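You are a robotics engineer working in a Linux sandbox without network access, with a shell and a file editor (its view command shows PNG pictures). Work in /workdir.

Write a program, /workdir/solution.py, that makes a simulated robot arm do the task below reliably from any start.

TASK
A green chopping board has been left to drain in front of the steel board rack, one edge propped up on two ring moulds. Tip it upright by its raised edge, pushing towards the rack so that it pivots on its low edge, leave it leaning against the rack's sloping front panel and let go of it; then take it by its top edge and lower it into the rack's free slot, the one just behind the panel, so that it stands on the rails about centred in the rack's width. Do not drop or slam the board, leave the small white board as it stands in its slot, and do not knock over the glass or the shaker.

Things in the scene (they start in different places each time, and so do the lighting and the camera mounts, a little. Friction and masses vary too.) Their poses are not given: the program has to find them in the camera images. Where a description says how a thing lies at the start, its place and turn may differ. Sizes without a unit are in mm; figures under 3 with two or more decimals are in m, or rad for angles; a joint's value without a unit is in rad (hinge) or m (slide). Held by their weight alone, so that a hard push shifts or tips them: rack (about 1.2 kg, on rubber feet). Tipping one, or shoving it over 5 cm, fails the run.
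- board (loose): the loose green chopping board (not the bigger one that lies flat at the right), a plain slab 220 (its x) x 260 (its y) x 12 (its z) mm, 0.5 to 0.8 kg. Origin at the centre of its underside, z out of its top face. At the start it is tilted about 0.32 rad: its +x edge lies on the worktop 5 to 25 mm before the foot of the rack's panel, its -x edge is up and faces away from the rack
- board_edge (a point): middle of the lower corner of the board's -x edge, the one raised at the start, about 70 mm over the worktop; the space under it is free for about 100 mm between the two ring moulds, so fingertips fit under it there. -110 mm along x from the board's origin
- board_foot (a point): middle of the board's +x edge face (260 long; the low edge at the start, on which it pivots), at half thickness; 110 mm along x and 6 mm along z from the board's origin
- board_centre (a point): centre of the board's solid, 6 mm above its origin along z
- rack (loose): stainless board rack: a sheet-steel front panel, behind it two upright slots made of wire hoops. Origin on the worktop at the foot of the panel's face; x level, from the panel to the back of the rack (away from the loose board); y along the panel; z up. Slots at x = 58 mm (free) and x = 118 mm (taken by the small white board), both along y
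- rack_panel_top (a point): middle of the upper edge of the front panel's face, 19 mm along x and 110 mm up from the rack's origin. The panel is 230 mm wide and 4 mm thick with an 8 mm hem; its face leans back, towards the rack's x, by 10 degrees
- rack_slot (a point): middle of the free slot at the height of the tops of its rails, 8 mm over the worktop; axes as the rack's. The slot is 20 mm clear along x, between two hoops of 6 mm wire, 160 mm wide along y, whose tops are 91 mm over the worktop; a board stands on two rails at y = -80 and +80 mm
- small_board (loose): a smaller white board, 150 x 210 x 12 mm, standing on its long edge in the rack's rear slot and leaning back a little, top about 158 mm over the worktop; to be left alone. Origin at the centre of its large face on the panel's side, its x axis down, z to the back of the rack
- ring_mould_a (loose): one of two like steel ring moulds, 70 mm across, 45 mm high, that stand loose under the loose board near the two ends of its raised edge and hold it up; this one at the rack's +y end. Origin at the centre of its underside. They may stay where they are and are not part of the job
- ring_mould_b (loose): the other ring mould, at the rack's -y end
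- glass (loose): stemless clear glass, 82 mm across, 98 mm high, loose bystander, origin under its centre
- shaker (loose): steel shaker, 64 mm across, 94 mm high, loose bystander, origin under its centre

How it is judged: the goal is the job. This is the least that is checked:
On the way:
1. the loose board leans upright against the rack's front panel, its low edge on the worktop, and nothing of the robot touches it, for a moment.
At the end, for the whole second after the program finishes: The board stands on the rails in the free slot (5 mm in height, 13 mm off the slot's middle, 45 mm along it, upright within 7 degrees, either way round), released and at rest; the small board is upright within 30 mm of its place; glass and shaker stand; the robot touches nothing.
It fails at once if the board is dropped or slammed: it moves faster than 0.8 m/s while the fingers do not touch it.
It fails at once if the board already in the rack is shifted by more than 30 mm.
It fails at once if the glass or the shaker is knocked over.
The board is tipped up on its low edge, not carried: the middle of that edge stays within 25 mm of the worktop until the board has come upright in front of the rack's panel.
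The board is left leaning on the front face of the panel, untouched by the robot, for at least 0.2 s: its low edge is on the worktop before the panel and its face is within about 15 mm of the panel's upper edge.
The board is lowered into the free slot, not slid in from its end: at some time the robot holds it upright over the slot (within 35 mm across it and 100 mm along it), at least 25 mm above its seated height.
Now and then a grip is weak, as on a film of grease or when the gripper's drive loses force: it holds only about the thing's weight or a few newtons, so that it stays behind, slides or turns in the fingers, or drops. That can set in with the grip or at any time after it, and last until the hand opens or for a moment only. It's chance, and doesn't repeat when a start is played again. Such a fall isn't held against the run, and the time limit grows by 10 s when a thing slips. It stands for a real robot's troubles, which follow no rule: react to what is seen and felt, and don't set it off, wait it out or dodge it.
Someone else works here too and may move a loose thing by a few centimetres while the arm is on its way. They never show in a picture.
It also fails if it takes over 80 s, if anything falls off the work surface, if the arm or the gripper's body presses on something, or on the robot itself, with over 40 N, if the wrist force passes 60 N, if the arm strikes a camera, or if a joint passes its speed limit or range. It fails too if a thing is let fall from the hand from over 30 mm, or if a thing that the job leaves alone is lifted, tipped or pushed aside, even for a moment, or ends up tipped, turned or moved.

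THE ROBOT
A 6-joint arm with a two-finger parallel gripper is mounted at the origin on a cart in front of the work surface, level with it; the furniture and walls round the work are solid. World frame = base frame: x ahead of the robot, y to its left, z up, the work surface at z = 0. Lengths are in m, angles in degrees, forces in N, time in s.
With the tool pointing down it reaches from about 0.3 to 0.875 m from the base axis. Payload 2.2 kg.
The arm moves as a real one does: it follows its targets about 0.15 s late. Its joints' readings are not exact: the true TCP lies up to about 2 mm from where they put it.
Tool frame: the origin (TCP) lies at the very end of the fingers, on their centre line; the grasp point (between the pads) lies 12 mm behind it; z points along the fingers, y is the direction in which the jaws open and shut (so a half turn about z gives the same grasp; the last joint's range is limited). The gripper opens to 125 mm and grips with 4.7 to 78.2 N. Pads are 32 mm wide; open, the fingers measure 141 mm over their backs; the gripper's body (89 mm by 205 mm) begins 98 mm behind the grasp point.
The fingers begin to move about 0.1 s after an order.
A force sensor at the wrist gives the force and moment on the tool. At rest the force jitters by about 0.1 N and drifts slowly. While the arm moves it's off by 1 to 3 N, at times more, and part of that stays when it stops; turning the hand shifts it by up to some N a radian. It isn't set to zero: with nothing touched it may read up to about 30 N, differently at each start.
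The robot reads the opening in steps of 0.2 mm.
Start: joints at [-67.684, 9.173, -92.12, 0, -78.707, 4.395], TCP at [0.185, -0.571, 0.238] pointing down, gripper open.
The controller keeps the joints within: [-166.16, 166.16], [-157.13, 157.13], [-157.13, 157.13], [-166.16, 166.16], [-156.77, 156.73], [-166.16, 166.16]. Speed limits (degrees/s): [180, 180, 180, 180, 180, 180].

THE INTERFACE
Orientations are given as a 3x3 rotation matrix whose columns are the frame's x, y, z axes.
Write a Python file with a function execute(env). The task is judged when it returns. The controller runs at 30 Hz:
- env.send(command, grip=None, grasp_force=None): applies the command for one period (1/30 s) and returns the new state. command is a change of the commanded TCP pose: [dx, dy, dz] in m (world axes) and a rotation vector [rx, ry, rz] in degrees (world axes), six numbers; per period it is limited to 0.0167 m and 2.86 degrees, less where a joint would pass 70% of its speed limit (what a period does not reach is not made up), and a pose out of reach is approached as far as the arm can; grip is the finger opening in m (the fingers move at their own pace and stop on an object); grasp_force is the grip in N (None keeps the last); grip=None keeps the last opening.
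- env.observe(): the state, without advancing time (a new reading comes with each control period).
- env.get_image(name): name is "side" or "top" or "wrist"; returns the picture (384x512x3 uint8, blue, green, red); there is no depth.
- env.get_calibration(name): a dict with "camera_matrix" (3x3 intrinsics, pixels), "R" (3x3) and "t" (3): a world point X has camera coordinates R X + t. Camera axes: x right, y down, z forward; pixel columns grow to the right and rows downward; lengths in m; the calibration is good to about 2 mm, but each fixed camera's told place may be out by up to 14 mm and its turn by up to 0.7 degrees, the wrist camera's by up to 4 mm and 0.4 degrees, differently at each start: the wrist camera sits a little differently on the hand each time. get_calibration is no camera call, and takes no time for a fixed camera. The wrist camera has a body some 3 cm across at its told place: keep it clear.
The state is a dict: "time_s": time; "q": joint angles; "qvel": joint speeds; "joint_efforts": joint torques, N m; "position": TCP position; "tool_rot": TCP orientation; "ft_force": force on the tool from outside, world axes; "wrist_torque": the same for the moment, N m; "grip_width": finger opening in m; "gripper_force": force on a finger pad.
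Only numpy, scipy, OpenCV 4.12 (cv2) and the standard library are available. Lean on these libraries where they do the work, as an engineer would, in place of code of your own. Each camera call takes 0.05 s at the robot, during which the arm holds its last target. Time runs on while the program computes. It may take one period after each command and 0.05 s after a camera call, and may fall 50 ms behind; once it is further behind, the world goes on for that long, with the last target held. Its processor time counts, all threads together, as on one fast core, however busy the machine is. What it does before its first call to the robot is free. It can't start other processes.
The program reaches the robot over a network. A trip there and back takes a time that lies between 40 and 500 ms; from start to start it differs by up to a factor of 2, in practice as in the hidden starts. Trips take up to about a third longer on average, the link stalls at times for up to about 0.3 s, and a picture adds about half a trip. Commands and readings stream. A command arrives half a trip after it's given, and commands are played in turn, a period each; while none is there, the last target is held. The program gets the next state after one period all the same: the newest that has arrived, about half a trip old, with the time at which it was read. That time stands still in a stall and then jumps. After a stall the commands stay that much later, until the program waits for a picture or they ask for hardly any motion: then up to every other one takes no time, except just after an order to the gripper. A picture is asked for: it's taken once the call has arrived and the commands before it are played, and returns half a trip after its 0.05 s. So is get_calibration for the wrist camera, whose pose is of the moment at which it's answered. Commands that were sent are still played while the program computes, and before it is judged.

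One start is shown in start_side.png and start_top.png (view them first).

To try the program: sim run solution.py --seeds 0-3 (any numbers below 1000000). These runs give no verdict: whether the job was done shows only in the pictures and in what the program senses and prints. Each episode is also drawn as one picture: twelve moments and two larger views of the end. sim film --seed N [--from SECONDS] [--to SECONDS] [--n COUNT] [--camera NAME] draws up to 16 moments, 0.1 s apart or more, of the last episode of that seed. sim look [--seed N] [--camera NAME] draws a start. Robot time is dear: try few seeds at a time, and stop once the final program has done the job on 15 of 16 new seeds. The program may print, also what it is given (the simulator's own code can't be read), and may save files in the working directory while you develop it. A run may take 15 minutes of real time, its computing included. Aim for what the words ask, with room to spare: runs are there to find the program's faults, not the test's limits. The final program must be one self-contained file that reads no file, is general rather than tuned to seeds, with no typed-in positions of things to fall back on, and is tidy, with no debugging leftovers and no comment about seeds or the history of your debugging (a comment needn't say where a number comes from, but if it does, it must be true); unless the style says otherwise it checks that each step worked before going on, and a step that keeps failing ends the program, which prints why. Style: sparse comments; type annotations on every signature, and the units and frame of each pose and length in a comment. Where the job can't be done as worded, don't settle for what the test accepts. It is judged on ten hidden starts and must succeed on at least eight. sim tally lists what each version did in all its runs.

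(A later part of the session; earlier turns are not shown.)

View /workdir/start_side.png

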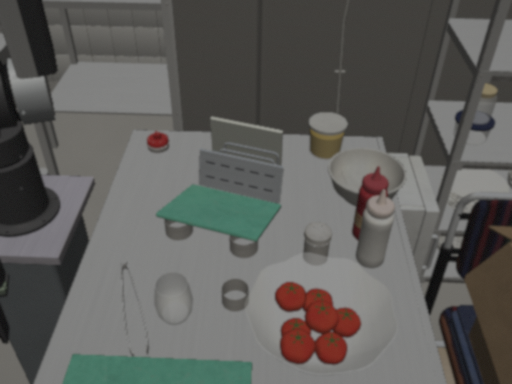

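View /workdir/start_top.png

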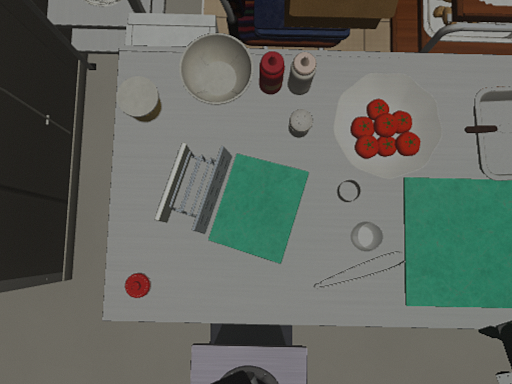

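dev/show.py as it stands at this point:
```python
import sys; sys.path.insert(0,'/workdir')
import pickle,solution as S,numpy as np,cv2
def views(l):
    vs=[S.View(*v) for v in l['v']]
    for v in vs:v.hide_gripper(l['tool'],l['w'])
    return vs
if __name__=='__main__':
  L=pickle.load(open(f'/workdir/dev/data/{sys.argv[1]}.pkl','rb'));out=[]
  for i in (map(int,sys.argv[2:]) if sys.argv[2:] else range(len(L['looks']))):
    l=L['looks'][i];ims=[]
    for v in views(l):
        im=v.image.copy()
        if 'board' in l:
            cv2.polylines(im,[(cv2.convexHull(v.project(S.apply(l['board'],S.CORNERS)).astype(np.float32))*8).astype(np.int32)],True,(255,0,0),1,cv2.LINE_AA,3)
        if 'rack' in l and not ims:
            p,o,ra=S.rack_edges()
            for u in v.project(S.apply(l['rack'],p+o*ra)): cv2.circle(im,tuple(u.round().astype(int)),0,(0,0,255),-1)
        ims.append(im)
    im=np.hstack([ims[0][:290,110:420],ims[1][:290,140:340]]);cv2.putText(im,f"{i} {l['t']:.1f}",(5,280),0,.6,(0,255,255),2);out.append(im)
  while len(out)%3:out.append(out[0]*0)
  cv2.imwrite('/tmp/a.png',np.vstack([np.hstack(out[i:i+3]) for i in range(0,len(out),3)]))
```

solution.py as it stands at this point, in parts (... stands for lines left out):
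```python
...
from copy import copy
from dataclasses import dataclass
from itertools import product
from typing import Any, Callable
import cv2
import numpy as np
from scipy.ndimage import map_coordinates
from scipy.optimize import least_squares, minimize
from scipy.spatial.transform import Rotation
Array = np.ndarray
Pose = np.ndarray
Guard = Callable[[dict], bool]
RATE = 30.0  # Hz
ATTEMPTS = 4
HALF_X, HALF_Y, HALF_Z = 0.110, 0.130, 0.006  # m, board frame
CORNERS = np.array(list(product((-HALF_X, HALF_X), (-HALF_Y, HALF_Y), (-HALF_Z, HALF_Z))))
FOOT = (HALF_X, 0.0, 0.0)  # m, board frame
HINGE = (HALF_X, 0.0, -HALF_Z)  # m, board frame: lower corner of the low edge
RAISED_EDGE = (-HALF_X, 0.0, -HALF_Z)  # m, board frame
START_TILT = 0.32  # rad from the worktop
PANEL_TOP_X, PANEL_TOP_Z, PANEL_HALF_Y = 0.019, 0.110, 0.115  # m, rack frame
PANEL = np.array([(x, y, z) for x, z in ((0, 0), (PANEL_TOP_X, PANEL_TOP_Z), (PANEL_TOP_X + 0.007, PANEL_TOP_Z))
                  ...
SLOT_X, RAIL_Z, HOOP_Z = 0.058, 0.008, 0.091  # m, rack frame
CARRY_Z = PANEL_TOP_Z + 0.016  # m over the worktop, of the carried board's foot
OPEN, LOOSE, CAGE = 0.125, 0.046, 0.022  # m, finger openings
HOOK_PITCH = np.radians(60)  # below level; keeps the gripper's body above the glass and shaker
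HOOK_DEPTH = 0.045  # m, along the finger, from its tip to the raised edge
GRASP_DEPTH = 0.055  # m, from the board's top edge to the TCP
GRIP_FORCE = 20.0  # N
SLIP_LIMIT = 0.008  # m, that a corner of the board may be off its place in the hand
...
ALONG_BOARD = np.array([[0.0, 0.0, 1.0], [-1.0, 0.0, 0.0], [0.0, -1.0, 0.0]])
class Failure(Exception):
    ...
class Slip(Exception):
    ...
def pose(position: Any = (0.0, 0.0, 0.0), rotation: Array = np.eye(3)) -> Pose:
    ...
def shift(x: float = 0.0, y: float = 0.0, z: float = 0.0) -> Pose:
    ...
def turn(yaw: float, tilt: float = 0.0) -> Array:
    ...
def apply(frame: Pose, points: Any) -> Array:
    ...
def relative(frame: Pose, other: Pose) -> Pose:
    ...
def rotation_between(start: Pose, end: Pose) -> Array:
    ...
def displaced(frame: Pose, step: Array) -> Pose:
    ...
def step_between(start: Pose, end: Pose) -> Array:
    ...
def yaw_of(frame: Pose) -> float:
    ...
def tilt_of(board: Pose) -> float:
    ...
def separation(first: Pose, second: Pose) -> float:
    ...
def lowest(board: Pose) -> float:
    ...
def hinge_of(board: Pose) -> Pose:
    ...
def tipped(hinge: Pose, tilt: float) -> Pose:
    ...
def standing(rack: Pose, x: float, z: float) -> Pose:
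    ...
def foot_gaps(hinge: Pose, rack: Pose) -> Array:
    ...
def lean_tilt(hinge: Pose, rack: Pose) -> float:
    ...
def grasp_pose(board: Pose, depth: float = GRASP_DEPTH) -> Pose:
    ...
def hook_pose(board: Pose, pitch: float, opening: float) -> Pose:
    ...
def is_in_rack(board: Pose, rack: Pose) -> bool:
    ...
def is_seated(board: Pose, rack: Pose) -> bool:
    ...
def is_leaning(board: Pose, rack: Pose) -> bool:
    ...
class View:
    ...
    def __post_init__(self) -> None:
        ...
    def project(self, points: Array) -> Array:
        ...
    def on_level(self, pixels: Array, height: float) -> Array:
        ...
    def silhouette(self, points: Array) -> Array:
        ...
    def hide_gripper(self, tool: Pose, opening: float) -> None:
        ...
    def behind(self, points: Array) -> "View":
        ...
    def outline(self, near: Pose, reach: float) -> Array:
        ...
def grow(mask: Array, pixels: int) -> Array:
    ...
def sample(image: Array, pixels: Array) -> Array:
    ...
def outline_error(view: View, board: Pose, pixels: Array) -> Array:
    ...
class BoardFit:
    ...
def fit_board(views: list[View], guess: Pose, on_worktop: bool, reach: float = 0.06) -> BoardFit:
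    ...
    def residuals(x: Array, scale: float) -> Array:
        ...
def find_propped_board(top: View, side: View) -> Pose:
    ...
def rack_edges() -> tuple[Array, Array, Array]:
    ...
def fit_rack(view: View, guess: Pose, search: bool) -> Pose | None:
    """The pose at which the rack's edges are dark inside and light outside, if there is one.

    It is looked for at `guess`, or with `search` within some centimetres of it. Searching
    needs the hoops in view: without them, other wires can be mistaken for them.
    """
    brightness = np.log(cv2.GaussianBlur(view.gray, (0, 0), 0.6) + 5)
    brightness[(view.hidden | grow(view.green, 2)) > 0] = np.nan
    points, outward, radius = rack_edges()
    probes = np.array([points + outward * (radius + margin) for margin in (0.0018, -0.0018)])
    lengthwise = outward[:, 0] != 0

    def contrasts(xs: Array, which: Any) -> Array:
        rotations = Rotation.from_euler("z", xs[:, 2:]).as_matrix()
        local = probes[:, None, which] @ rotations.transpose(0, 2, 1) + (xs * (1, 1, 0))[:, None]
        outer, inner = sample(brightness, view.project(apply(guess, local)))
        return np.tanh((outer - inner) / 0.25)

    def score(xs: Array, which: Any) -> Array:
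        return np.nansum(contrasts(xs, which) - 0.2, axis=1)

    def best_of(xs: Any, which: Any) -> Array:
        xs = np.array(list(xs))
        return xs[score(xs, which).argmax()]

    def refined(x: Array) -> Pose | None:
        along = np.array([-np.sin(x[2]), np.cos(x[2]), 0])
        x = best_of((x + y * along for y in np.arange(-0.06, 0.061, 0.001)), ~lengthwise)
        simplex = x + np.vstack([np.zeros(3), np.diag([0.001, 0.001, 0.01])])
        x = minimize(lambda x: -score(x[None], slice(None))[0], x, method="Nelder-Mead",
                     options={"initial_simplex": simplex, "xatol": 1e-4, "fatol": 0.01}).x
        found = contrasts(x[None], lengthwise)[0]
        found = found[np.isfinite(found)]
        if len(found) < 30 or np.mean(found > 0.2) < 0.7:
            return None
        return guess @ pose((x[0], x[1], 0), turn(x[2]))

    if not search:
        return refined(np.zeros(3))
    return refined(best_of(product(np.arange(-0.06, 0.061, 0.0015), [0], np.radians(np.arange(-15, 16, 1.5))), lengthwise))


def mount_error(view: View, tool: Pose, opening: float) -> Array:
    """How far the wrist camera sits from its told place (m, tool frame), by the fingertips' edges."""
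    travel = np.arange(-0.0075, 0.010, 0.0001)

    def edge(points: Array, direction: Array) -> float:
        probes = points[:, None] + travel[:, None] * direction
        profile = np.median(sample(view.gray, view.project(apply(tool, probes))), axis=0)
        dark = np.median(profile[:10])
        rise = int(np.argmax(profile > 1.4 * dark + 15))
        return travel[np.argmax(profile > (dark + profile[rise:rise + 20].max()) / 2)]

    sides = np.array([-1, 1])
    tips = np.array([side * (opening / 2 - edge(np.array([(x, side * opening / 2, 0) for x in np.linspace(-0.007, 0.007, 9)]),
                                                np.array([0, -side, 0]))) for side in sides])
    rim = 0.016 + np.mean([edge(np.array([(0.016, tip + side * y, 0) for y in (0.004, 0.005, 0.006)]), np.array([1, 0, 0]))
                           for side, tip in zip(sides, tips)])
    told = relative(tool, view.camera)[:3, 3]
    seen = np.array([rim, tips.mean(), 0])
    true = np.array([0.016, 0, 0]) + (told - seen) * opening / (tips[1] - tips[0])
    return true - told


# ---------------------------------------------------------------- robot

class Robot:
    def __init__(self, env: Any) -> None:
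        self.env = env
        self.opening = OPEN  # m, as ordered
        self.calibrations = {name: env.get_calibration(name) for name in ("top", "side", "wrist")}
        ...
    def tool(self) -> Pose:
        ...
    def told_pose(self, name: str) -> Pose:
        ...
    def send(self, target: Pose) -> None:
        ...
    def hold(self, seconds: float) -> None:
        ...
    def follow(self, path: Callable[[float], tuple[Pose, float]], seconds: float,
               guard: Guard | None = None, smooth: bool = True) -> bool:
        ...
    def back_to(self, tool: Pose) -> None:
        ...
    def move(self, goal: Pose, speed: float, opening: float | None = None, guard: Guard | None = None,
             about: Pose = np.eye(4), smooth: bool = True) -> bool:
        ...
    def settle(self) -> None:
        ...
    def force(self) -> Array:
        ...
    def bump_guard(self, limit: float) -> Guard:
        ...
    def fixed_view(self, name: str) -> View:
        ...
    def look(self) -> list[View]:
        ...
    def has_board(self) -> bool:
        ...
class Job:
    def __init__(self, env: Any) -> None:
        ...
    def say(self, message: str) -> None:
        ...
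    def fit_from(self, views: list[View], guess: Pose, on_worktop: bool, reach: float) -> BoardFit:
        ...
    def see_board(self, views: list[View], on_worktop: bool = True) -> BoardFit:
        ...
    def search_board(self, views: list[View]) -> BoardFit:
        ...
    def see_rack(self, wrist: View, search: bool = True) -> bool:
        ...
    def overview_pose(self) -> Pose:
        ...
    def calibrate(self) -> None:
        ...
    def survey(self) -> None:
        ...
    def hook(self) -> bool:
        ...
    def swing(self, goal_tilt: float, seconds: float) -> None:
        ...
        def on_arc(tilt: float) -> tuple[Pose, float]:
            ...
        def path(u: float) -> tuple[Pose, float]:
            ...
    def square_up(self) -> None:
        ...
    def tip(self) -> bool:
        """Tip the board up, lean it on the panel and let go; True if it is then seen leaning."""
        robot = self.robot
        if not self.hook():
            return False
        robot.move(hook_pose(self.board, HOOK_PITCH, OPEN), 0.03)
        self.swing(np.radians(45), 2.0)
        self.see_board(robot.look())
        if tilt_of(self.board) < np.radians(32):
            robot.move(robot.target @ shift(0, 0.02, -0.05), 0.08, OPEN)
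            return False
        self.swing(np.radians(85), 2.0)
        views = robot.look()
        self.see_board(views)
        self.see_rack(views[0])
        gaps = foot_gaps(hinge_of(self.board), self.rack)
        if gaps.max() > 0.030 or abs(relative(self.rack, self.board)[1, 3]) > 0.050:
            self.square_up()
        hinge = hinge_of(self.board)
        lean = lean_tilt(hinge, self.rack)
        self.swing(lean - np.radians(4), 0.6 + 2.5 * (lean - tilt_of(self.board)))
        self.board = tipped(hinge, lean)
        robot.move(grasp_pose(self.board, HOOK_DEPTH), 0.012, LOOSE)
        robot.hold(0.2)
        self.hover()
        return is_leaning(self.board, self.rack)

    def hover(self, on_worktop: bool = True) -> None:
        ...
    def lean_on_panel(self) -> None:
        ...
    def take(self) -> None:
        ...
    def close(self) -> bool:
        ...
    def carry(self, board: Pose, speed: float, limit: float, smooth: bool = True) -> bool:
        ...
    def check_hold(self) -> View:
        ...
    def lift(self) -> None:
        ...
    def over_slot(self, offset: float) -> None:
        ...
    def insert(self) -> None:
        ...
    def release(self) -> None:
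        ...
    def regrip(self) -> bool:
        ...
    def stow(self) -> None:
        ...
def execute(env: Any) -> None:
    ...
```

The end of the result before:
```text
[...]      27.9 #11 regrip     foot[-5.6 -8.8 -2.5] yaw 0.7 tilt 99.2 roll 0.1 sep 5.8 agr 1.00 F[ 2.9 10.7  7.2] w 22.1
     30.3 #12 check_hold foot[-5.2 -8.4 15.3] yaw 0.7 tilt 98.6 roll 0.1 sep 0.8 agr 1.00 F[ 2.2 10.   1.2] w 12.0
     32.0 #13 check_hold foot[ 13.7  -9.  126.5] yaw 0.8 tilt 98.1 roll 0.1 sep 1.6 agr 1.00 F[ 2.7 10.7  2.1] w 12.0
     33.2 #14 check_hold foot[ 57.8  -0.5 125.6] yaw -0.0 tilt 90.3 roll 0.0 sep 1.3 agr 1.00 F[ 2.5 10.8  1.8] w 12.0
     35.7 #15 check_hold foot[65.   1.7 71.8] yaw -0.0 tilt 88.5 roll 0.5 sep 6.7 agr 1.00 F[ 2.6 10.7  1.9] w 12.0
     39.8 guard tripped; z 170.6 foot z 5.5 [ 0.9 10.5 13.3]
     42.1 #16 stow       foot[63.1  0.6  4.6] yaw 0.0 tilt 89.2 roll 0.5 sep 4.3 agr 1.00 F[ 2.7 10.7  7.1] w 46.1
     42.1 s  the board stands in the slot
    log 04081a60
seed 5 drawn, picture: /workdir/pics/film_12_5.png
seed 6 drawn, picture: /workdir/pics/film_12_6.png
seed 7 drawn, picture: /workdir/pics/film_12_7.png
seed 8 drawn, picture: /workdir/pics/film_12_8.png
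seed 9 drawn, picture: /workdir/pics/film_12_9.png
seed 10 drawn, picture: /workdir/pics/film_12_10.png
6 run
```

```bash
cd /workdir; python3 dev/show.py 043d9d33 3 5 8; cp /tmp/a.png /tmp/b.png; python3 dev/show.py 04081a60 4 8 9 11 15 16; cp /tmp/a.png /tmp/c.png; python3 dev/show.py 04720deb 3 5 11; python3 - <<'E'
import sys; sys.path.insert(0,'dev')
from show import *
np.set_printoptions(precision=1,suppress=True,linewidth=200)
cv2.imwrite('/tmp/a.png',np.vstack([cv2.imread(f'/tmp/{c}.png') for c in 'bac']))
L=pickle.load(open('dev/data/04081a60.pkl','rb'));T=np.array(L['trace'])
for r in T[(T[:,0]>19.5)&(T[:,0]<24)][::5]: print('%.2f'%r[0],r[1:4]*1e3,r[7:10],r[10]*1e3,r[11])
L=pickle.load(open('dev/data/043d9d33.pkl','rb'));l=L['looks'][3]
for v in views(l):
    p=v.outline(l['guess'],.06);e=S.outline_error(v,l['board'],p);print(len(p),e[::4])
E
```

View /tmp/a.png

```text
19.53 [644.2  67.4 163.3] [ 2.4 10.8  7.9] 46.098 0.0
19.70 [643.   65.9 161.7] [ 2.6 11.2  7.5] 35.066 0.0
19.88 [642.9  64.9 163. ] [ 2.5 10.8  8.1] 18.518 0.0
20.04 [642.7  64.6 163.2] [2.5 9.7 7.7] 12.017 19.916353337466717
20.21 [642.7  64.7 163.2] [2.9 9.5 8.8] 12.017 19.92372751235962
20.47 [642.7  64.7 163.2] [2.7 8.7 8.7] 12.017 19.93081346154213
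20.63 [642.7  64.7 163.2] [3.2 8.2 7.8] 12.017 19.935396686196327
20.80 [639.6  65.7 165.6] [ 2.2  9.2 -0.6] 12.017 19.93078976869583
20.97 [642.1  66.1 178.3] [2.8 9.7 3.2] 12.017 19.951904118061066
21.47 [642.3  64.6 181.5] [ 2.7 10.6  1.9] 12.017 19.979424476623535
21.62 [641.9  64.5 182.3] [ 2.3 10.9  1. ] 12.017 19.97984915971756
21.79 [642.5  64.5 191.1] [ 2.6 10.9 -0.3] 12.017 19.979496002197266
21.97 [644.6  67.4 211.4] [ 2.6 10.   1.8] 12.017 19.97962921857834
22.14 [646.1  72.2 236. ] [ 3.3 10.   2.1] 12.017 19.979616701602936
22.31 [647.6  76.2 259.4] [ 3.2 10.8  3.1] 12.017 19.97956395149231
22.48 [649.   79.3 278.6] [ 3.2  9.6 -1.6] 12.017 20.001347959041595
22.63 [649.2  80.7 288. ] [ 2.4 10.5  2.9] 12.017 20.000433325767517
23.13 [649.   80.9 289.9] [ 2.5 10.7  2.1] 12.017 20.00053972005844
23.30 [649.6  80.9 288.1] [ 3.3 10.3  3.7] 12.017 20.00095635652542
23.46 [648.   80.7 280.5] [ 2.2 10.5  1.7] 12.017 20.000515580177307
23.63 [648.   79.7 274. ] [ 2.6 10.2  2.7] 12.017 20.00054955482483
23.80 [647.6  78.3 267.4] [ 2.4 11.2  2.2] 12.017 20.00087857246399
23.95 [647.2  77.3 261.2] [ 2.4 11.   1.7] 12.017 20.000787377357483
162 [-0.5 -0.2  0.1 -0.3  0.1  0.4 -0.6 -0.5 -0.4 -0.2 -0.1  0.   0.1 -0.8 -0.6 -0.5 -0.4 -0.3 -0.2 -0.   0.1  0.2  0.3 -0.6  0.2  0.5 -0.3 -0.   0.2  0.5 -0.3 -0.   0.2  0.4 -0.3 -0.1  0.2 -0.6 -0.3
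 -0.1  0.2]
131 [-5.3 -5.4 -3.4 -3.  -3.4 -3.5 -5.5 -5.1 -5.6 -4.9 -5.3 -5.7 -5.4 -4.4 -0.8 -1.  -1.4 -0.7 -1.1 -1.4 -0.8 -1.2 -1.5 -0.9 -1.2 -0.5  0.9  0.1 -1.6 -2.4 -1.2 -1.6 -1.9]
```

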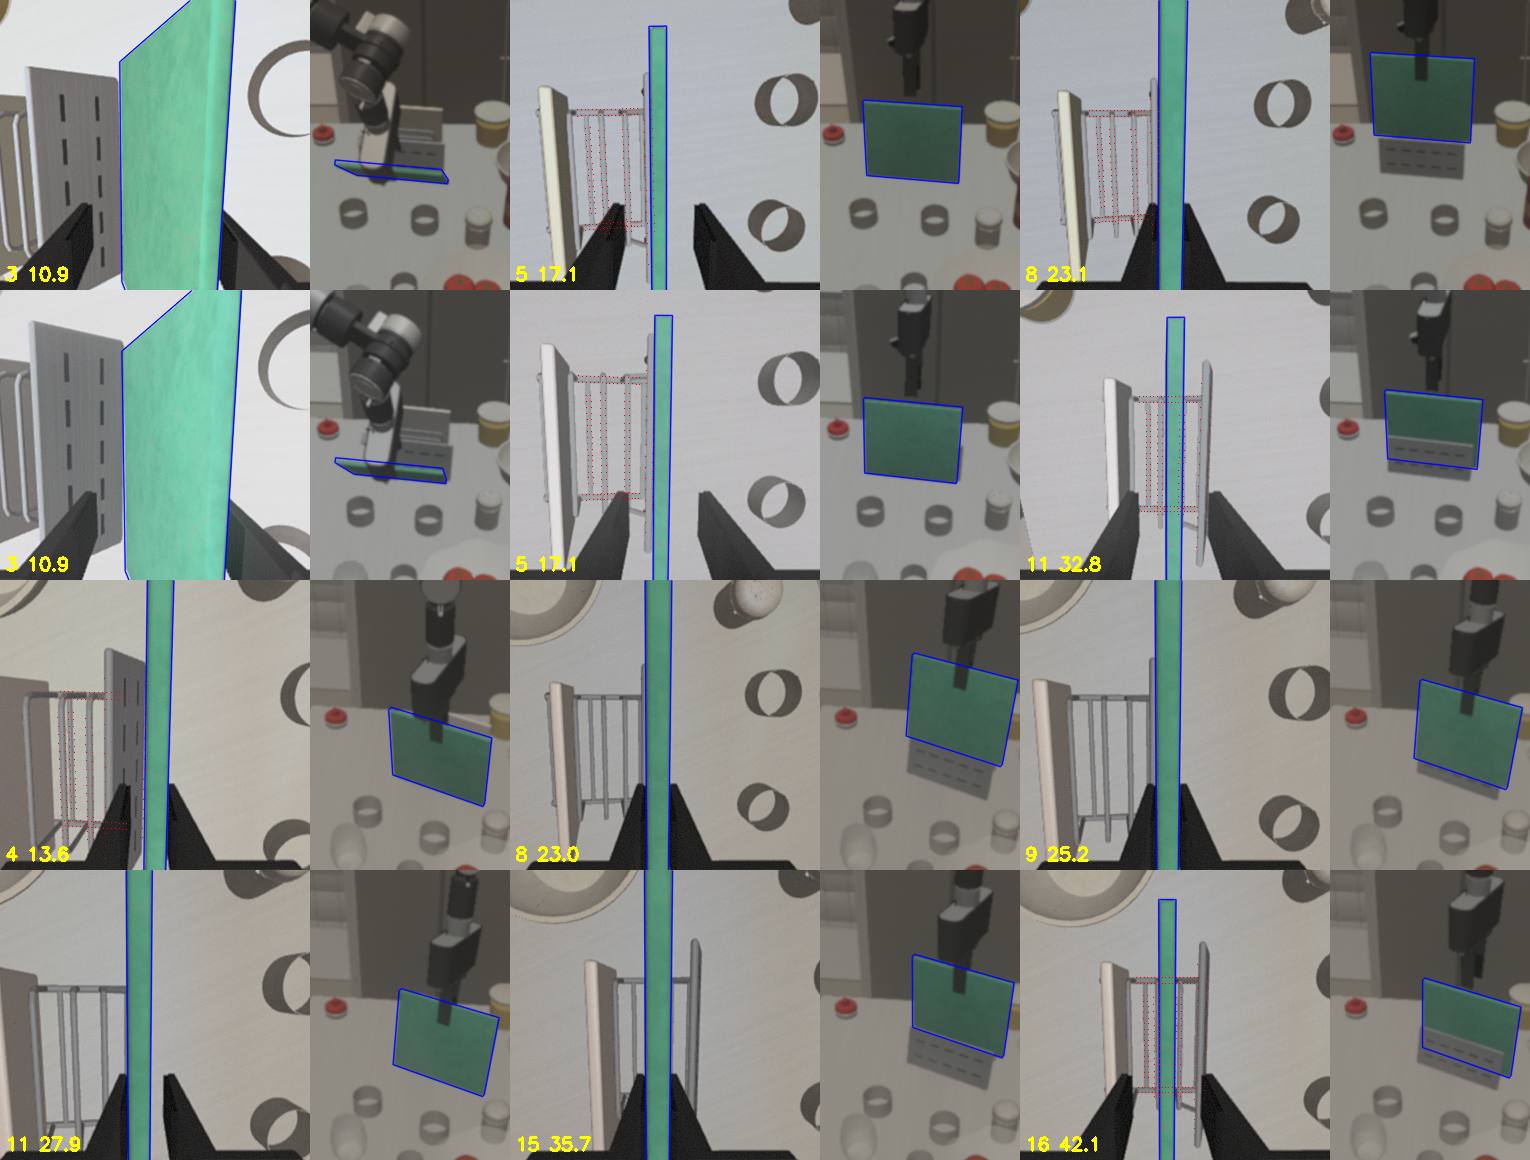

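```bash
cd /workdir; cat > dev/t4.py <<'E'
import sys,glob; sys.path.insert(0,'dev')
from show import *
np.set_printoptions(precision=2,suppress=True,linewidth=200)
P,O,Ra=S.rack_edges(); keys=sorted({(round(p[0],3),o[0]) for p,o in zip(P,O) if o[0]}); print(keys); ims=[]
for f in sorted(glob.glob('dev/data/0*.pkl')):
    L=pickle.load(open(f,'rb'))
    for i in (0,4,5,9):
        l=L['looks'][i]
        if 'rack' not in l: continue
        v=views(l)[0]; r=L['looks'][0]['rack'] if '04cf' in f else l['rack']
        b=np.log(cv2.GaussianBlur(v.gray,(0,0),.6)+5); b[(v.hidden|S.grow(v.green,2))>0]=np.nan
        c=S.sample(b,v.project(S.apply(r,P+O*(Ra+.0018))))-S.sample(b,v.project(S.apply(r,P+O*(Ra-.0018))))
        import warnings; warnings.simplefilter('ignore')
        print(f[-12:-4],i,np.array([np.nanmedian(c[(abs(P[:,0]-x)<1e-3)&(O[:,0]==s)]) for x,s in keys]+[np.nanmedian(c[O[:,0]==0])]))
        if i in(5,9): ims.append(cv2.resize(v.image[70:220,160:300],None,fx=1.8,fy=1.8,interpolation=cv2.INTER_CUBIC))
while len(ims)%6: ims.append(ims[0]*0)
cv2.imwrite('/tmp/a.png',np.vstack([np.hstack(ims[i:i+6]) for i in range(0,len(ims),6)]))
E
python3 dev/t4.py
```

View /tmp/a.png

```text
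[(np.float64(0.0), np.float64(-1.0)), (np.float64(0.022), np.float64(1.0)), (np.float64(0.045), np.float64(-1.0)), (np.float64(0.045), np.float64(1.0)), (np.float64(0.071), np.float64(-1.0)), (np.float64(0.071), np.float64(1.0)), (np.float64(0.088), np.float64(-1.0)), (np.float64(0.088), np.float64(1.0))]
03cfd07f 0 [0.76 0.27 0.11 0.22 0.16 0.21 0.21 0.14 0.06]
03cfd07f 4 [ nan 0.17 0.32 0.23 0.22 0.2  0.26 0.18 0.16]
03cfd07f 5 [  nan -0.    0.15  0.22  0.16  0.21  0.2   0.08  0.19]
03cfd07f 9 [0.73 0.14  nan  nan 0.13 0.19 0.24 0.07 0.26]
04063bd3 0 [0.87 0.   0.16 0.15 0.2  0.15 0.26 0.14 0.05]
04063bd3 4 [0.89 0.1  0.48 0.16 0.49 0.16 0.3  0.28 0.17]
04063bd3 5 [  nan -0.19  0.23  0.16  0.25  0.15  0.3   0.16  0.21]
04063bd3 9 [0.83 0.16  nan  nan  nan 0.15 0.27 0.15 0.22]
04081a60 0 [ 0.16 -0.2   0.16  0.02  0.14  0.03  0.02 -0.1   0.06]
04081a60 4 [ nan 0.26 0.25 0.29 0.21 0.27 0.27 0.12 0.26]
04081a60 5 [ nan 0.18 0.2  0.31 0.16 0.3  0.26 0.18 0.29]
0424cf3e 0 [0.59 0.09 0.21 0.2  0.22 0.19 0.08 0.02 0.16]
0424cf3e 4 [ nan 0.2  0.24 0.25 0.21 0.24 0.28 0.15 0.11]
0424cf3e 5 [ nan 0.06 0.16 0.24 0.17 0.22 0.22 0.19 0.2 ]
0424cf3e 9 [0.58 0.29  nan  nan  nan 0.16 0.2  0.2  0.23]
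043d9d33 0 [ 0.55 -0.08  0.17  0.04  0.19  0.04  0.03  0.06  0.03]
043d9d33 4 [ nan 0.02 0.26 0.09 0.25 0.09 0.21 0.11 0.22]
043d9d33 5 [  nan -0.1   0.13  0.13  0.13  0.12  0.16  0.03  0.15]
043d9d33 9 [0.55 0.21  nan  nan  nan 0.13 0.11 0.08 0.13]
0446ce5f 0 [0.74 0.28 0.25 0.28 0.27 0.24 0.16 0.05 0.17]
0446ce5f 4 [0.67 0.19 0.28 0.24 0.27 0.22 0.28 0.15 0.36]
0446ce5f 5 [ nan 0.17 0.15 0.31 0.13 0.29 0.28 0.17 0.29]
0446ce5f 9 [0.77 0.38  nan  nan  nan 0.24 0.26 0.2  0.28]
044e445c 0 [ 0.13 -0.11  0.1  -0.04  0.06 -0.03 -0.01 -0.14  0.03]
044e445c 4 [0.58 0.25 0.2  0.27 0.21 0.26 0.27 0.12 0.26]
044e445c 5 [ nan 0.13 0.18 0.29 0.15 0.27 0.24 0.19 0.23]
044e445c 9 [0.45 0.36  nan  nan  nan 0.2  0.2  0.19 0.26]
0467cfde 0 [0.52 0.23 0.03 0.14 0.03 0.14 0.15 0.08 0.11]
0467cfde 4 [ nan 0.09 0.2  0.13 0.19 0.13 0.19 0.1  0.1 ]
0467cfde 5 [ nan 0.1  0.05 0.18 0.05 0.16 0.18 0.1  0.14]
0467cfde 9 [0.62 0.15  nan  nan  nan 0.14 0.14 0.11 0.14]
04720deb 0 [0.3  0.16 0.02 0.12 0.   0.11 0.13 0.11 0.1 ]
04720deb 4 [ nan 0.1  0.2  0.13 0.14 0.13 0.19 0.09 0.05]
04720deb 5 [ nan 0.02 0.08 0.16 0.09 0.15 0.16 0.08 0.12]
04720deb 9 [0.43 0.15  nan  nan  nan 0.11 0.12 0.12 0.13]
049b82da 0 [0.45 0.29 0.11 0.13 0.08 0.13 0.14 0.16 0.06]
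049b82da 4 [0.59 0.17 0.15 0.19 0.15 0.18 0.22 0.12 0.25]
049b82da 5 [0.15 0.13 0.14 0.25 0.14 0.23 0.18 0.18 0.22]
049b82da 9 [0.47 0.29  nan  nan 0.06 0.11 0.16 0.17 0.19]
04cf460e 0 [0.58 0.15 0.17 0.19 0.17 0.18 0.15 0.08 0.15]
04cf460e 4 [0.67 0.18 0.1  0.16 0.07 0.15 0.26 0.15 0.17]
04cf460e 5 [ nan 0.08 0.12 0.21 0.12 0.19 0.2  0.14 0.22]
04cf460e 9 [0.62 0.11  nan  nan  nan 0.19 0.17 0.13 0.19]
```

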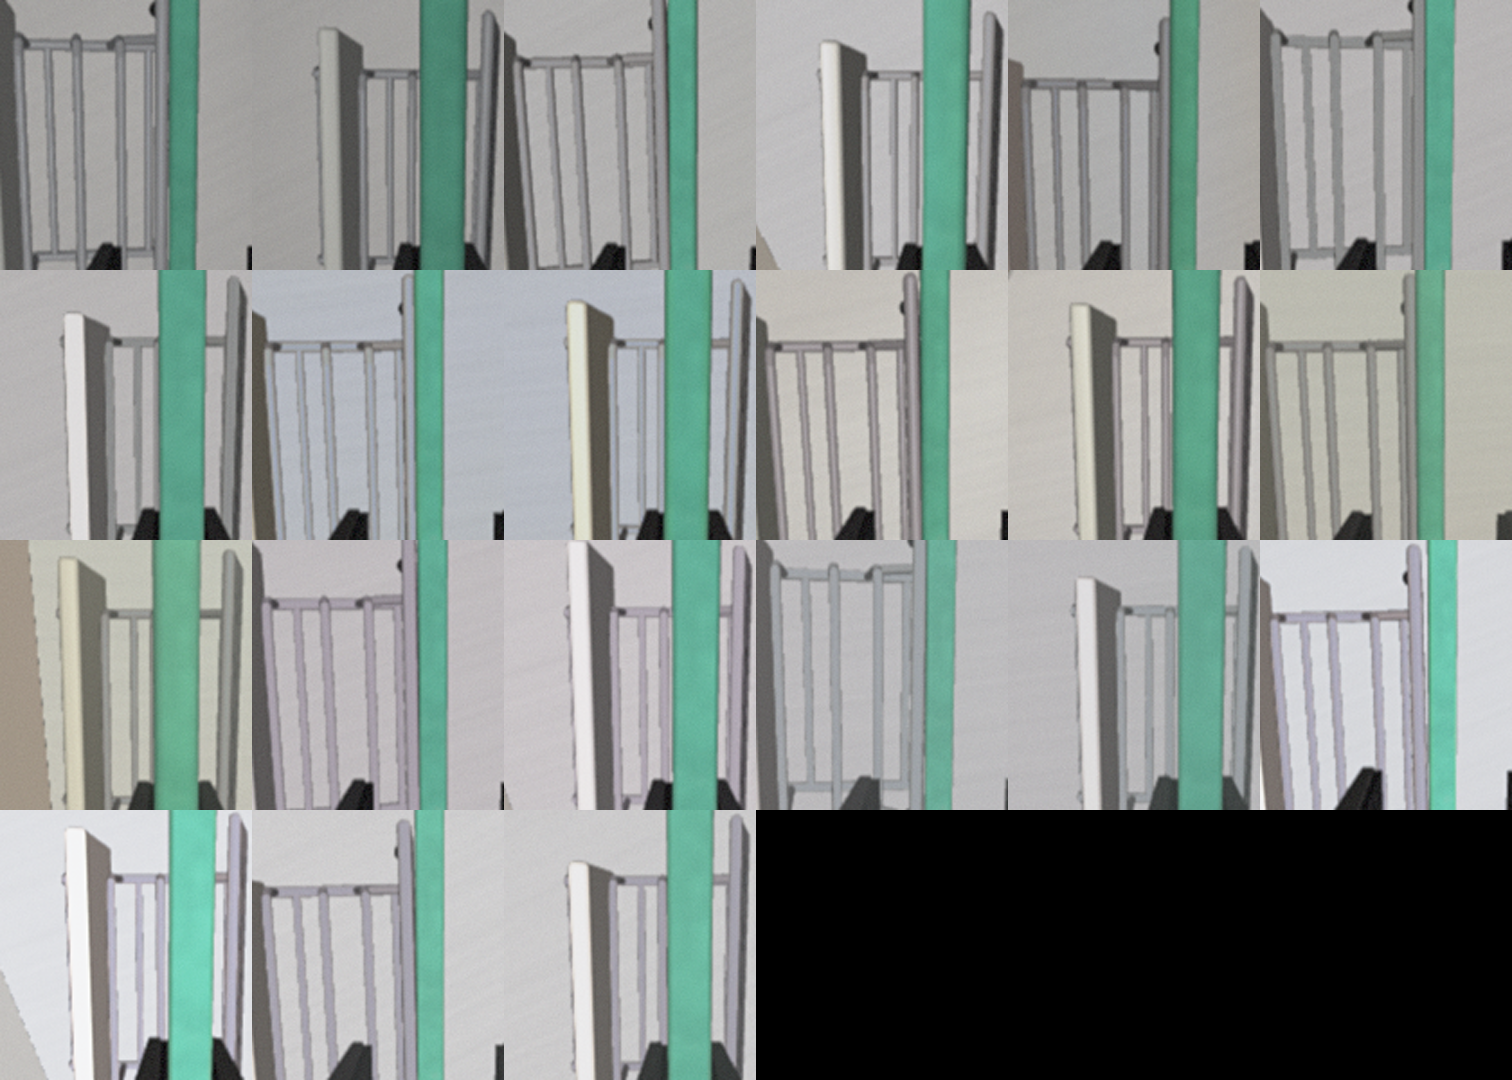

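```bash
cd /workdir; python3 - <<'E'
s=open('solution.py').read()
def sub(a,b):
    global s
    assert a in s,a
    s=s.replace(a,b)
sub("(outer - inner) / 0.25","(outer - inner) / 0.13")
sub("(0.0018, -0.0018)","(0.0020, -0.0015)")
sub("found > 0.2) < 0.7","found > 0.3) < 0.7")
sub("contrasts(xs, which) - 0.2","contrasts(xs, which) - 0.3")
i=s.index("    sides = np.array([-1, 1])\n    tips"); j=s.index("# ---------------------------------------------------------------- robot")
s=s[:i]+'''    half_width, end = 0.016, -0.003  # m, tool x and z of the pads' visible far corners
    tips, rims = [], []
    for side in (-1, 1):
        inner = np.array([(x, side * opening / 2, end) for x in np.linspace(-0.007, 0.007, 9)])
        tips.append(side * (opening / 2 - edge(inner, np.array([0, -side, 0]))))
        upper = np.array([(half_width, tips[-1] + side * y, end) for y in (0.004, 0.005, 0.006)])
        rims.append(half_width + edge(upper, np.array([1, 0, 0])))
    told = relative(tool, view.camera)[:3, 3]
    seen = np.array([np.mean(rims), np.mean(tips), end])
    return (half_width, 0, end) + (told - seen) * opening / (tips[1] - tips[0]) - told


'''+s[j:]
sub("self.swing(np.radians(45), 2.0)","self.swing(np.radians(55), 2.4)")
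sub("np.radians(32)","np.radians(40)")
sub("self.swing(np.radians(85), 2.0)","self.swing(np.radians(85), 1.8)")
open('solution.py','w').write(s)
E
cat > dev/t5.py <<'E'
import sys,glob; sys.path.insert(0,'dev')
from show import *
np.set_printoptions(precision=1,suppress=True,linewidth=200)
rng=np.random.default_rng(0)
for f in sorted(glob.glob('dev/data/0*.pkl')):
    L=pickle.load(open(f,'rb')); l=L['looks'][0]; vs=views(l)
    M=S.relative(l['tool'],vs[0].camera); M[:3,3]=[.0701,-.0053,-.2064]; vs[0].camera=l['tool']@M
    e=S.mount_error(vs[0],l['tool'],l['w']); M[:3,3]+=e; vs[0].camera=l['tool']@M
    R=S.fit_rack(vs[0],l['rack'],True); o=f"{f[-12:-4]} {e*1e3} low {S.lowest(S.fit_board(vs,l['guess'],False).board)*1e3:.1f}"
    for i in (0,4,5,8,9):
        if '04081a' in f and i==9: i=14
        l=L['looks'][i]; v=views(l)[0]; v.camera=l['tool']@M; se=i<9
        q=S.relative(R,S.fit_rack(v,R,se)); ok=bad=no=0
        for k in range(12):
            g=R@S.pose((*rng.uniform(-.045,.045,2),0),S.turn(rng.uniform(-.12,.12)*(se or k%2)))
            r=S.fit_rack(v,g,se)
            if r is None:no+=1
            elif np.linalg.norm((r-R)[:3,3])<.004: ok+=1
            else: bad+=1
        o+=f" |{q[0,3]*1e3:4.1f} {np.degrees(S.yaw_of(q)):4.1f} {ok}/{no}/{bad}"
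    print(o)
E
python3 dev/t5.py
```

```text
03cfd07f [ 2.5 -0.3  0.8] low 0.1 | 0.0  0.0 12/0/0 | 0.2  0.2 12/0/0 | 0.1  0.2 12/0/0 | 0.4  0.3 12/0/0 | 0.9  0.7 1/11/0
04063bd3 [ 2.9 -0.3 -0.7] low -1.4 |-0.0  0.0 12/0/0 | 1.6  0.1 12/0/0 | 1.0 -0.0 12/0/0 | 0.6  0.1 12/0/0 | 0.7  0.3 1/11/0
04081a60 [ 2.3  3.3 -2.1] low 0.2 | 0.0 -0.0 12/0/0 |-0.0 -0.4 12/0/0 | 0.3 -0.5 12/0/0 | 0.4 -0.3 12/0/0 | 1.3 -0.6 2/10/0
0424cf3e [0.5 1.4 1. ] low 2.3 | 0.1 -0.1 12/0/0 | 0.4  0.4 12/0/0 | 0.5  0.4 12/0/0 | 0.5  0.3 12/0/0 | 0.5  0.3 3/9/0
043d9d33 [1.3 1.6 0.8] low 2.2 | 0.0 -0.0 12/0/0 | 0.4  0.7 12/0/0 | 1.0 -0.4 12/0/0 | 0.3  0.2 12/0/0 | 1.0 -0.0 3/9/0
0446ce5f [0.1 0.6 1.6] low -1.7 | 0.0 -0.0 12/0/0 | 0.5  0.4 12/0/0 | 0.6 -0.4 12/0/0 | 0.3 -0.0 12/0/0 | 0.9 -0.2 2/10/0
044e445c [2.1 3.4 0.2] low 1.8 | 0.0 -0.0 12/0/0 | 0.7  0.4 12/0/0 | 0.7 -0.6 12/0/0 | 0.6 -0.2 12/0/0 | 0.7 -0.2 2/10/0
0467cfde [ 0.7 -0.6  3. ] low -1.2 | 0.0 -0.0 12/0/0 |-0.2  0.5 12/0/0 | 0.3 -0.1 10/2/0 | 0.1  0.1 12/0/0 | 0.7  0.2 1/11/0
04720deb [-0.2 -1.2  0.8] low 3.5 |-0.0  0.0 12/0/0 | 0.3  0.2 12/0/0 | 0.7  0.1 12/0/0 | 0.8  0.1 12/0/0 | 1.0 -0.2 3/9/0
049b82da [-2.6 -0.4 -1.6] low 0.8 | 0.0 -0.0 12/0/0 | 0.5  0.3 12/0/0 | 0.7 -0.5 12/0/0 | 0.6 -0.1 12/0/0 | 0.5  0.2 1/11/0
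04cf460e [-0.6  0.5 -3.3] low 1.9 |-0.0  0.0 12/0/0 | 0.4  0.1 12/0/0 | 0.6 -0.5 12/0/0 | 0.2 -0.1 12/0/0 | 0.6 -0.2 1/11/0
```

```bash
cd /workdir; cat > dev/mk.py <<'E'
import sys
base=open('/workdir/dev/wrap.py').read()
def drop(cond,n=12): return f'''
st={{'n':None}}
def tick(robot,job):
    if job is None: return
    if st['n'] is None and robot.opening==0 and robot.has_board():
        f=S.apply(S.relative(job.rack,robot.target@job.in_hand),S.FOOT)*1e3
        if not np.allclose(job.in_hand,np.eye(4)) and {cond}:
            st['n']={n}; print('INJECT',robot.state['time_s'],f); o=robot.env
            class E:
                def __getattr__(s,k): return getattr(o,k)
                def send(s,c,grip=None,grasp_force=None):
                    if st['n']>0: st['n']-=1; grip=.0128
                    return o.send(c,grip=grip,grasp_force=grasp_force)
            robot.env=E()
'''
F={'mid':drop('f[2]>70'),'top':drop('f[2]>124'),'trav':drop('f[0]>22'),'trav2':drop('f[0]>36',10),'slot':drop('f[0]>50 and f[2]<115'),'stay':drop('f[2]>2',20),
'hoop':'''
_o=S.standing
S.standing=lambda r,x,z:_o(r,x+(.008 if x>.04 else 0),z)
_t=S.foot_gaps
S.foot_gaps=lambda h,r:_t(h,r)+(.05 if sys._getframe(1).f_code.co_name=='tip' else 0)
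'''}
for k,v in F.items(): open(f'/workdir/dev/f_{k}.py','w').write(base+v)
E
python3 dev/mk.py; i=11; for k in top trav slot hoop; do sim run dev/f_$k.py --seeds $i > /tmp/o_$k.txt; i=$((i+1)); echo == $k; grep -v "#[0-5] " /tmp/o_$k.txt; done
```

```text
== top
seed 11: ran (62.21 s, 1.23 s of it while the program computed)
  peaks (forces smoothed over 0.04 s; joint_speed as a share of its limit): {'wrist_N': 8.65, 'joint_speed': 0.37}
  printed:
             rack True d[  0.3 -13.6] 1.3  at [562.5  62.3] 63.6
    mount [ 4.5 -1.1 -1.5] side [ 0.2 -2.7]
             rack True d[ 1.  -0.6] 0.2  at [563.5  63. ] 63.8
             rack True d[-0.2  0.3] -0.4  at [563.1  63. ] 63.4
     17.2 s  the board leans on the panel
     19.5 #6 take       foot[-8.5 15.1  1.8] yaw -0.5 tilt 100.6 roll -0.3 sep 1.7 agr 1.00 F[-4.2  4.6 -4.2] w 46.1
     21.6 #7 check_hold foot[-11.1  15.   19.9] yaw -0.4 tilt 100.6 roll -0.7 sep 2.9 agr 1.00 F[ -4.1   4.4 -11.4] w 12.0
    INJECT 22.5417 [  9.4  16.1 125. ]
     23.2 #8 check_hold foot[16.6 25.   5.1] yaw 0.5 tilt 93.5 roll -0.0 sep 125.0 agr 0.80 F[-4.2  4.4 -4.6] w 12.8
     23.2 s  the board has moved in the fingers
     25.6 #9 regrip     foot[22.4 67.5 -1. ] yaw -0.1 tilt 91.2 roll 5.5 sep 86.5 agr 0.64 F[-4.3  4.5 -3.9] w 0.4
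             rack True d[-1.  -1.4] 1.0  at [563.9  61.5] 64.4
     27.9 #10 stow       foot[19.3 55.9  5.4] yaw -0.7 tilt 92.8 roll -0.4 sep 24.5 agr 0.74 F[-4.2  4.5 -4.3] w 46.1
     30.8 #11 take       foot[-16.5  58.3   3. ] yaw -0.6 tilt 106.0 roll -0.5 sep 36.6 agr 1.00 F[-4.3  4.1 -4.3] w 46.1
     33.1 #12 hover      foot[-20.5  55.5   4.9] yaw -0.6 tilt 107.2 roll -0.7 sep 5.4 agr 1.00 F[-4.2  4.7 -4. ] w 46.1
             rack True d[23.6  1.1] -0.8  at [573.1  83.2] 63.6
     35.5 #13 take       foot[-41.5  56.5   2.7] yaw 0.1 tilt 106.5 roll -0.4 sep 5.1 agr 1.00 F[-3.8  5.  -4. ] w 46.1
     37.5 #14 check_hold foot[-42.6  56.3  20.4] yaw 0.2 tilt 107.3 roll -0.6 sep 3.7 agr 1.00 F[ -3.7   5.1 -11.3] w 12.0
     38.9 guard tripped; z 221.0 foot z 60.1 [-3.5  5.  -4.1]
     38.9 s  the board has left the fingers
             rack True d[-23.7  -0.2] -0.2  at [562.7  61.9] 63.4
     41.2 #15 stow       foot[-24.6  55.2   4.1] yaw 0.3 tilt 109.5 roll -0.5 sep 62.9 agr 0.99 F[-4.1  5.  -4.1] w 46.1
     44.0 #16 take       foot[-26.5  56.8   3.3] yaw 0.3 tilt 110.2 roll -0.5 sep 2.7 agr 1.00 F[-4.   5.2 -4.1] w 46.1
     46.3 #17 check_hold foot[-27.4  57.2  22.3] yaw 0.4 tilt 110.4 roll -0.6 sep 4.3 agr 1.00 F[ -3.7   5.  -11.1] w 12.0
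     48.0 #18 check_hold foot[  9.5  59.1 129.7] yaw 0.4 tilt 110.8 roll -0.4 sep 5.2 agr 0.84 F[ -3.7   5.3 -11.4] w 12.0
             rack True d[59.9 -0.1] 0.3  at [589.6 115.3] 63.7
     50.1 #19 check_hold foot[ 51.2   2.9 125.1] yaw -0.1 tilt 91.8 roll 0.2 sep 5.8 agr 1.00 F[-8.2  0.5 -9.4] w 12.0
             rack False d[ 0. -0.] -0.0  at [589.6 115.3] 63.7
     50.1 s  the rack is not where it was
     51.6 #20 check_hold foot[-16.3   0.8 126.7] yaw 0.1 tilt 90.8 roll 0.2 sep 3.0 agr 1.00 F[ -4.4   4.  -11.3] w 12.0
             rack True d[-59.4   0.1] 0.3  at [563.2  62.2] 64.0
     52.6 #21 check_hold foot[ 55.4   1.2 126.3] yaw 0.1 tilt 90.9 roll 0.2 sep 3.3 agr 1.00 F[ -4.5   4.1 -11.2] w 12.0
             rack True d[ 0.7 -0.9] 0.5  at [564.3  62.4] 64.5
     55.1 #22 check_hold foot[56.7  1.5 71.3] yaw 0.0 tilt 90.7 roll 0.1 sep 2.6 agr 1.00 F[ -4.5   3.9 -11.1] w 12.0
     58.4 guard tripped; z 174.4 foot z 9.4 [-7.5  4.7 -1.6]
             rack True d[0.3 1.5] -0.6  at [563.2  63.3] 63.9
     60.8 #23 stow       foot[56.1 -1.3 11.9] yaw 0.5 tilt 90.3 roll -0.4 sep 4.1 agr 1.00 F[-4.2  4.1 -4.2] w 46.1
     60.8 s  the board stands in the slot
    log 0445e73c
seed 11 drawn, picture: /workdir/pics/film_13_11.png
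1 run
== trav
seed 12: ran (48.18 s, 0.8 s of it while the program computed)
  peaks (forces smoothed over 0.04 s; joint_speed as a share of its limit): {'wrist_N': 7.65, 'joint_speed': 0.35}
  printed:
             rack True d[-0.2 14.1] 1.5  at [602.5 164.7] 67.4
    mount [-0.9  1.1  2.4] side [-4.6 -1.3]
             rack True d[-0.7 -1. ] 0.7  at [603.1 163.7] 68.1
             rack True d[1.  1.5] -1.2  at [602.1 165.2] 66.9
     17.0 s  the board leans on the panel
     19.3 #6 take       foot[ -7.9 -11.7   1.4] yaw -0.2 tilt 99.6 roll -0.2 sep 3.1 agr 1.00 F[ 3.4  8.6 -1.9] w 46.1
     21.2 #7 check_hold foot[ -8.5 -12.3  19. ] yaw -0.3 tilt 99.0 roll -0.6 sep 1.9 agr 1.00 F[ 3.3  8.2 -7.2] w 12.0
     22.9 #8 check_hold foot[  8.9 -11.3 126.8] yaw -0.2 tilt 99.0 roll -0.3 sep 1.2 agr 1.00 F[ 3.6  8.4 -7.5] w 12.0
             rack True d[-0.2 -1. ] 0.6  at [602.9 164.6] 67.5
    INJECT 23.1833 [ 22.8  -7.3 126.9]
     24.1 s  the board has left the fingers
             rack False d[ 0. -0.] 0.0  at [602.9 164.6] 67.5
     26.4 #10 stow       foot[22.5 -7.6  9.8] yaw -0.2 tilt 103.3 roll 0.2 sep 125.1 agr 0.94 F[ 3.4  8.6 -2.3] w 46.1
     29.8 #11 take       foot[ 9.3 -7.2 11. ] yaw 0.0 tilt 106.9 roll -0.3 sep 13.7 agr 1.00 F[ 3.3  8.5 -1.7] w 46.1
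     31.8 #12 hover      foot[10.6 -9.  12.1] yaw -0.3 tilt 106.7 roll -0.1 sep 3.5 agr 0.84 F[ 3.5  8.2 -2. ] w 46.1
             rack True d[-0.8  0.5] -0.5  at [602.1 164. ] 67.0
     34.0 #13 take       foot[12.9 -7.  10.3] yaw 0.4 tilt 106.3 roll -0.4 sep 4.0 agr 0.77 F[ 3.3  8.3 -2. ] w 46.1
     36.0 #14 check_hold foot[18.8 -4.8 27.9] yaw 0.3 tilt 105.6 roll -0.2 sep 2.9 agr 0.80 F[ 3.2  8.8 -7.3] w 12.0
     37.7 #15 check_hold foot[ 42.2  -6.7 128. ] yaw 0.5 tilt 107.2 roll -0.6 sep 4.6 agr 1.00 F[ 3.4  8.5 -7.2] w 12.0
             rack True d[ 0.2 -0.2] 0.4  at [602.4 164.1] 67.4
     38.8 #16 check_hold foot[ 57.6   0.4 126. ] yaw -0.0 tilt 90.6 roll -0.2 sep 2.5 agr 1.00 F[ 3.7  8.4 -7.5] w 12.0
             rack True d[ 1.7 -0.8] 0.1  at [603.8 165.4] 67.4
     41.3 #17 check_hold foot[61.4  1.8 70.9] yaw -0.1 tilt 89.4 roll 0.5 sep 3.4 agr 1.00 F[ 3.4  8.7 -7.7] w 12.0
     44.5 guard tripped; z 174.6 foot z 9.6 [-0.3  9.1  4. ]
             rack True d[-0.7  1.1] -0.1  at [602.5 165.2] 67.3
     46.7 #18 stow       foot[59.1 -2.1 10.9] yaw 0.1 tilt 89.9 roll 0.1 sep 2.3 agr 1.00 F[ 3.3  8.5 -2.4] w 46.1
     46.7 s  the board stands in the slot
    log 04002a88
seed 12 drawn, picture: /workdir/pics/film_14_12.png
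1 run
== slot
seed 13: ran (31.04 s, 0.48 s of it while the program computed)
  peaks (forces smoothed over 0.04 s; joint_speed as a share of its limit): {'wrist_N': 9.54, 'joint_speed': 0.34}; upsets: ['glass was moved 32 mm at 5.1 s']
  printed:
             rack True d[  1.4 -12.6] 2.2  at [595.9  54.5] 69.5
    mount [ 0.  -1.9  1.5] side [-3.6 -2.3]
             rack True d[1.1 0. ] 0.2  at [596.3  55.5] 69.8
             rack True d[-0.2 -0.4] -0.1  at [596.6  55.2] 69.6
     17.8 s  the board leans on the panel
     20.1 #6 take       foot[-9.2 14.   1.4] yaw -1.1 tilt 100.4 roll 0.1 sep 2.0 agr 1.00 F[-1.2 15.1  5.3] w 46.1
     22.4 #7 check_hold foot[-9.9 13.  19.3] yaw -1.2 tilt 99.7 roll -0.1 sep 1.7 agr 1.00 F[-0.3 15.4 -1.7] w 12.0
     24.3 #8 check_hold foot[  9.   12.8 128.1] yaw -1.2 tilt 99.8 roll 0.3 sep 2.0 agr 1.00 F[-1.  15.1 -2.3] w 12.0
             rack True d[-0.5 -0.1] 0.1  at [596.5  54.6] 69.7
     25.7 #9 check_hold foot[ 58.1  -0.6 126.7] yaw -0.1 tilt 90.3 roll 0.2 sep 2.3 agr 1.00 F[-1.  14.2 -2.6] w 12.0
             rack True d[0.4 0.6] -0.1  at [596.1  55.2] 69.6
    INJECT 25.925 [ 57.8  -0.3 112.9]
     27.2 guard tripped; z 258.0 foot z 93.0 [-1.2 14.7  4.8]
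     27.2 s  the board has left the fingers
             rack True d[ 0.6 -0.2] -0.0  at [596.5  55.7] 69.6
     29.6 #10 stow       foot[53.7 -2.9  8.8] yaw -0.4 tilt 94.1 roll 0.4 sep 88.0 agr 1.00 F[-1.1 14.3  4.6] w 46.1
     29.6 s  the board stands in the slot
    log 04473754
seed 13 drawn, picture: /workdir/pics/film_15_13.png
1 run
== hoop
seed 14: ran (49.18 s, 0.63 s of it while the program computed)
  peaks (forces smoothed over 0.04 s; joint_speed as a share of its limit): {'wrist_N': 18.54, 'joint_speed': 0.33}
  printed:
             rack True d[ 0.7 -4.2] -1.3  at [523.8  21.1] 84.8
    mount [ 1.7 -0.1  0.2] side [-2.2  3.8]
             rack True d[-0.2 -0.6] 0.5  at [524.4  20.9] 85.3
             rack True d[59.8  0. ] -0.3  at [529.2  80.5] 85.0
     17.9 s  the board is not up yet
             rack True d[-59.5   1.2] -0.2  at [522.9  21.3] 84.8
     19.4 #6 survey     foot[-15.3   0.3   1.7] yaw 1.0 tilt 101.6 roll -0.4 sep 2.1 agr 0.87 F[ 5.3  3.7 -2.1] w 125.1
     22.3 #7 take       foot[-8.7  2.8  1.1] yaw 0.9 tilt 100.1 roll -0.1 sep 7.3 agr 1.00 F[ 5.1  3.5 -1.9] w 46.1
     24.2 #8 check_hold foot[-8.7  2.6 18.4] yaw 0.9 tilt 99.1 roll -0.3 sep 1.6 agr 1.00 F[ 5.2  3.7 -9.4] w 12.0
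     25.9 #9 check_hold foot[  9.5   2.4 125.5] yaw 1.0 tilt 99.1 roll -0.5 sep 2.4 agr 1.00 F[ 5.   3.4 -9.7] w 12.0
             rack True d[ 0.4 -1.3] 0.1  at [524.2  21.7] 85.0
     27.2 #10 check_hold foot[ 66.7   0.1 124.7] yaw 0.0 tilt 89.9 roll -0.3 sep 2.4 agr 1.00 F[ 5.3  3.6 -9.3] w 12.0
             rack True d[0.2 0.4] 0.0  at [523.8  21.9] 85.0
     28.8 guard tripped; z 256.3 foot z 91.1 [2.1 3.3 1.9]
     28.8 s  the board meets a hoop
     30.2 #11 check_hold foot[ 70.8   0.6 125.2] yaw 0.0 tilt 89.9 roll -0.1 sep 1.6 agr 1.00 F[ 5.3  3.5 -9.4] w 12.0
             rack True d[-0.7  0.1] -0.0  at [523.7  21.2] 84.9
     31.8 guard tripped; z 256.4 foot z 91.3 [1.7 4.3 1.3]
     31.8 s  the board meets a hoop
     33.2 #12 check_hold foot[ 63.3  -1.4 126.6] yaw -0.0 tilt 89.9 roll -0.3 sep 1.3 agr 1.00 F[ 5.4  3.7 -9.5] w 12.0
             rack True d[0.6 0. ] -0.1  at [523.7  21.8] 84.9
     34.7 guard tripped; z 256.1 foot z 90.8 [3.  2.7 2. ]
     34.7 s  the board meets a hoop
     36.2 #13 check_hold foot[ 75.    1.1 125.1] yaw -0.0 tilt 89.9 roll -0.0 sep 1.8 agr 1.00 F[ 5.2  3.6 -9.3] w 12.0
             rack True d[-1.   0.2] 0.0  at [523.4  20.8] 84.9
     37.7 guard tripped; z 256.5 foot z 91.5 [1.7 4.3 1. ]
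     37.7 s  the board meets a hoop
     39.2 #14 check_hold foot[ 59.    0.2 125.4] yaw -0.0 tilt 89.9 roll -0.1 sep 1.1 agr 1.00 F[ 5.1  3.5 -9.3] w 12.0
             rack True d[ 0.9 -0.3] 0.3  at [523.8  21.6] 85.2
     41.7 #15 check_hold foot[59.1  0.1 70.1] yaw -0.0 tilt 89.9 roll -0.1 sep 1.5 agr 1.00 F[ 5.3  3.5 -9.3] w 12.0
     45.4 guard tripped; z 173.7 foot z 8.5 [ 1.8 -1.7  1.2]
             rack True d[-0.5 -0. ] 0.2  at [523.8  21.1] 85.3
     47.7 #16 stow       foot[56.7 -2.4  8.5] yaw -0.2 tilt 90.7 roll -0.2 sep 5.5 agr 1.00 F[ 5.3  3.6 -2.1] w 46.1
     47.7 s  the board stands in the slot
    log 03ef788e
seed 14 drawn, picture: /workdir/pics/film_16_14.png
1 run
```

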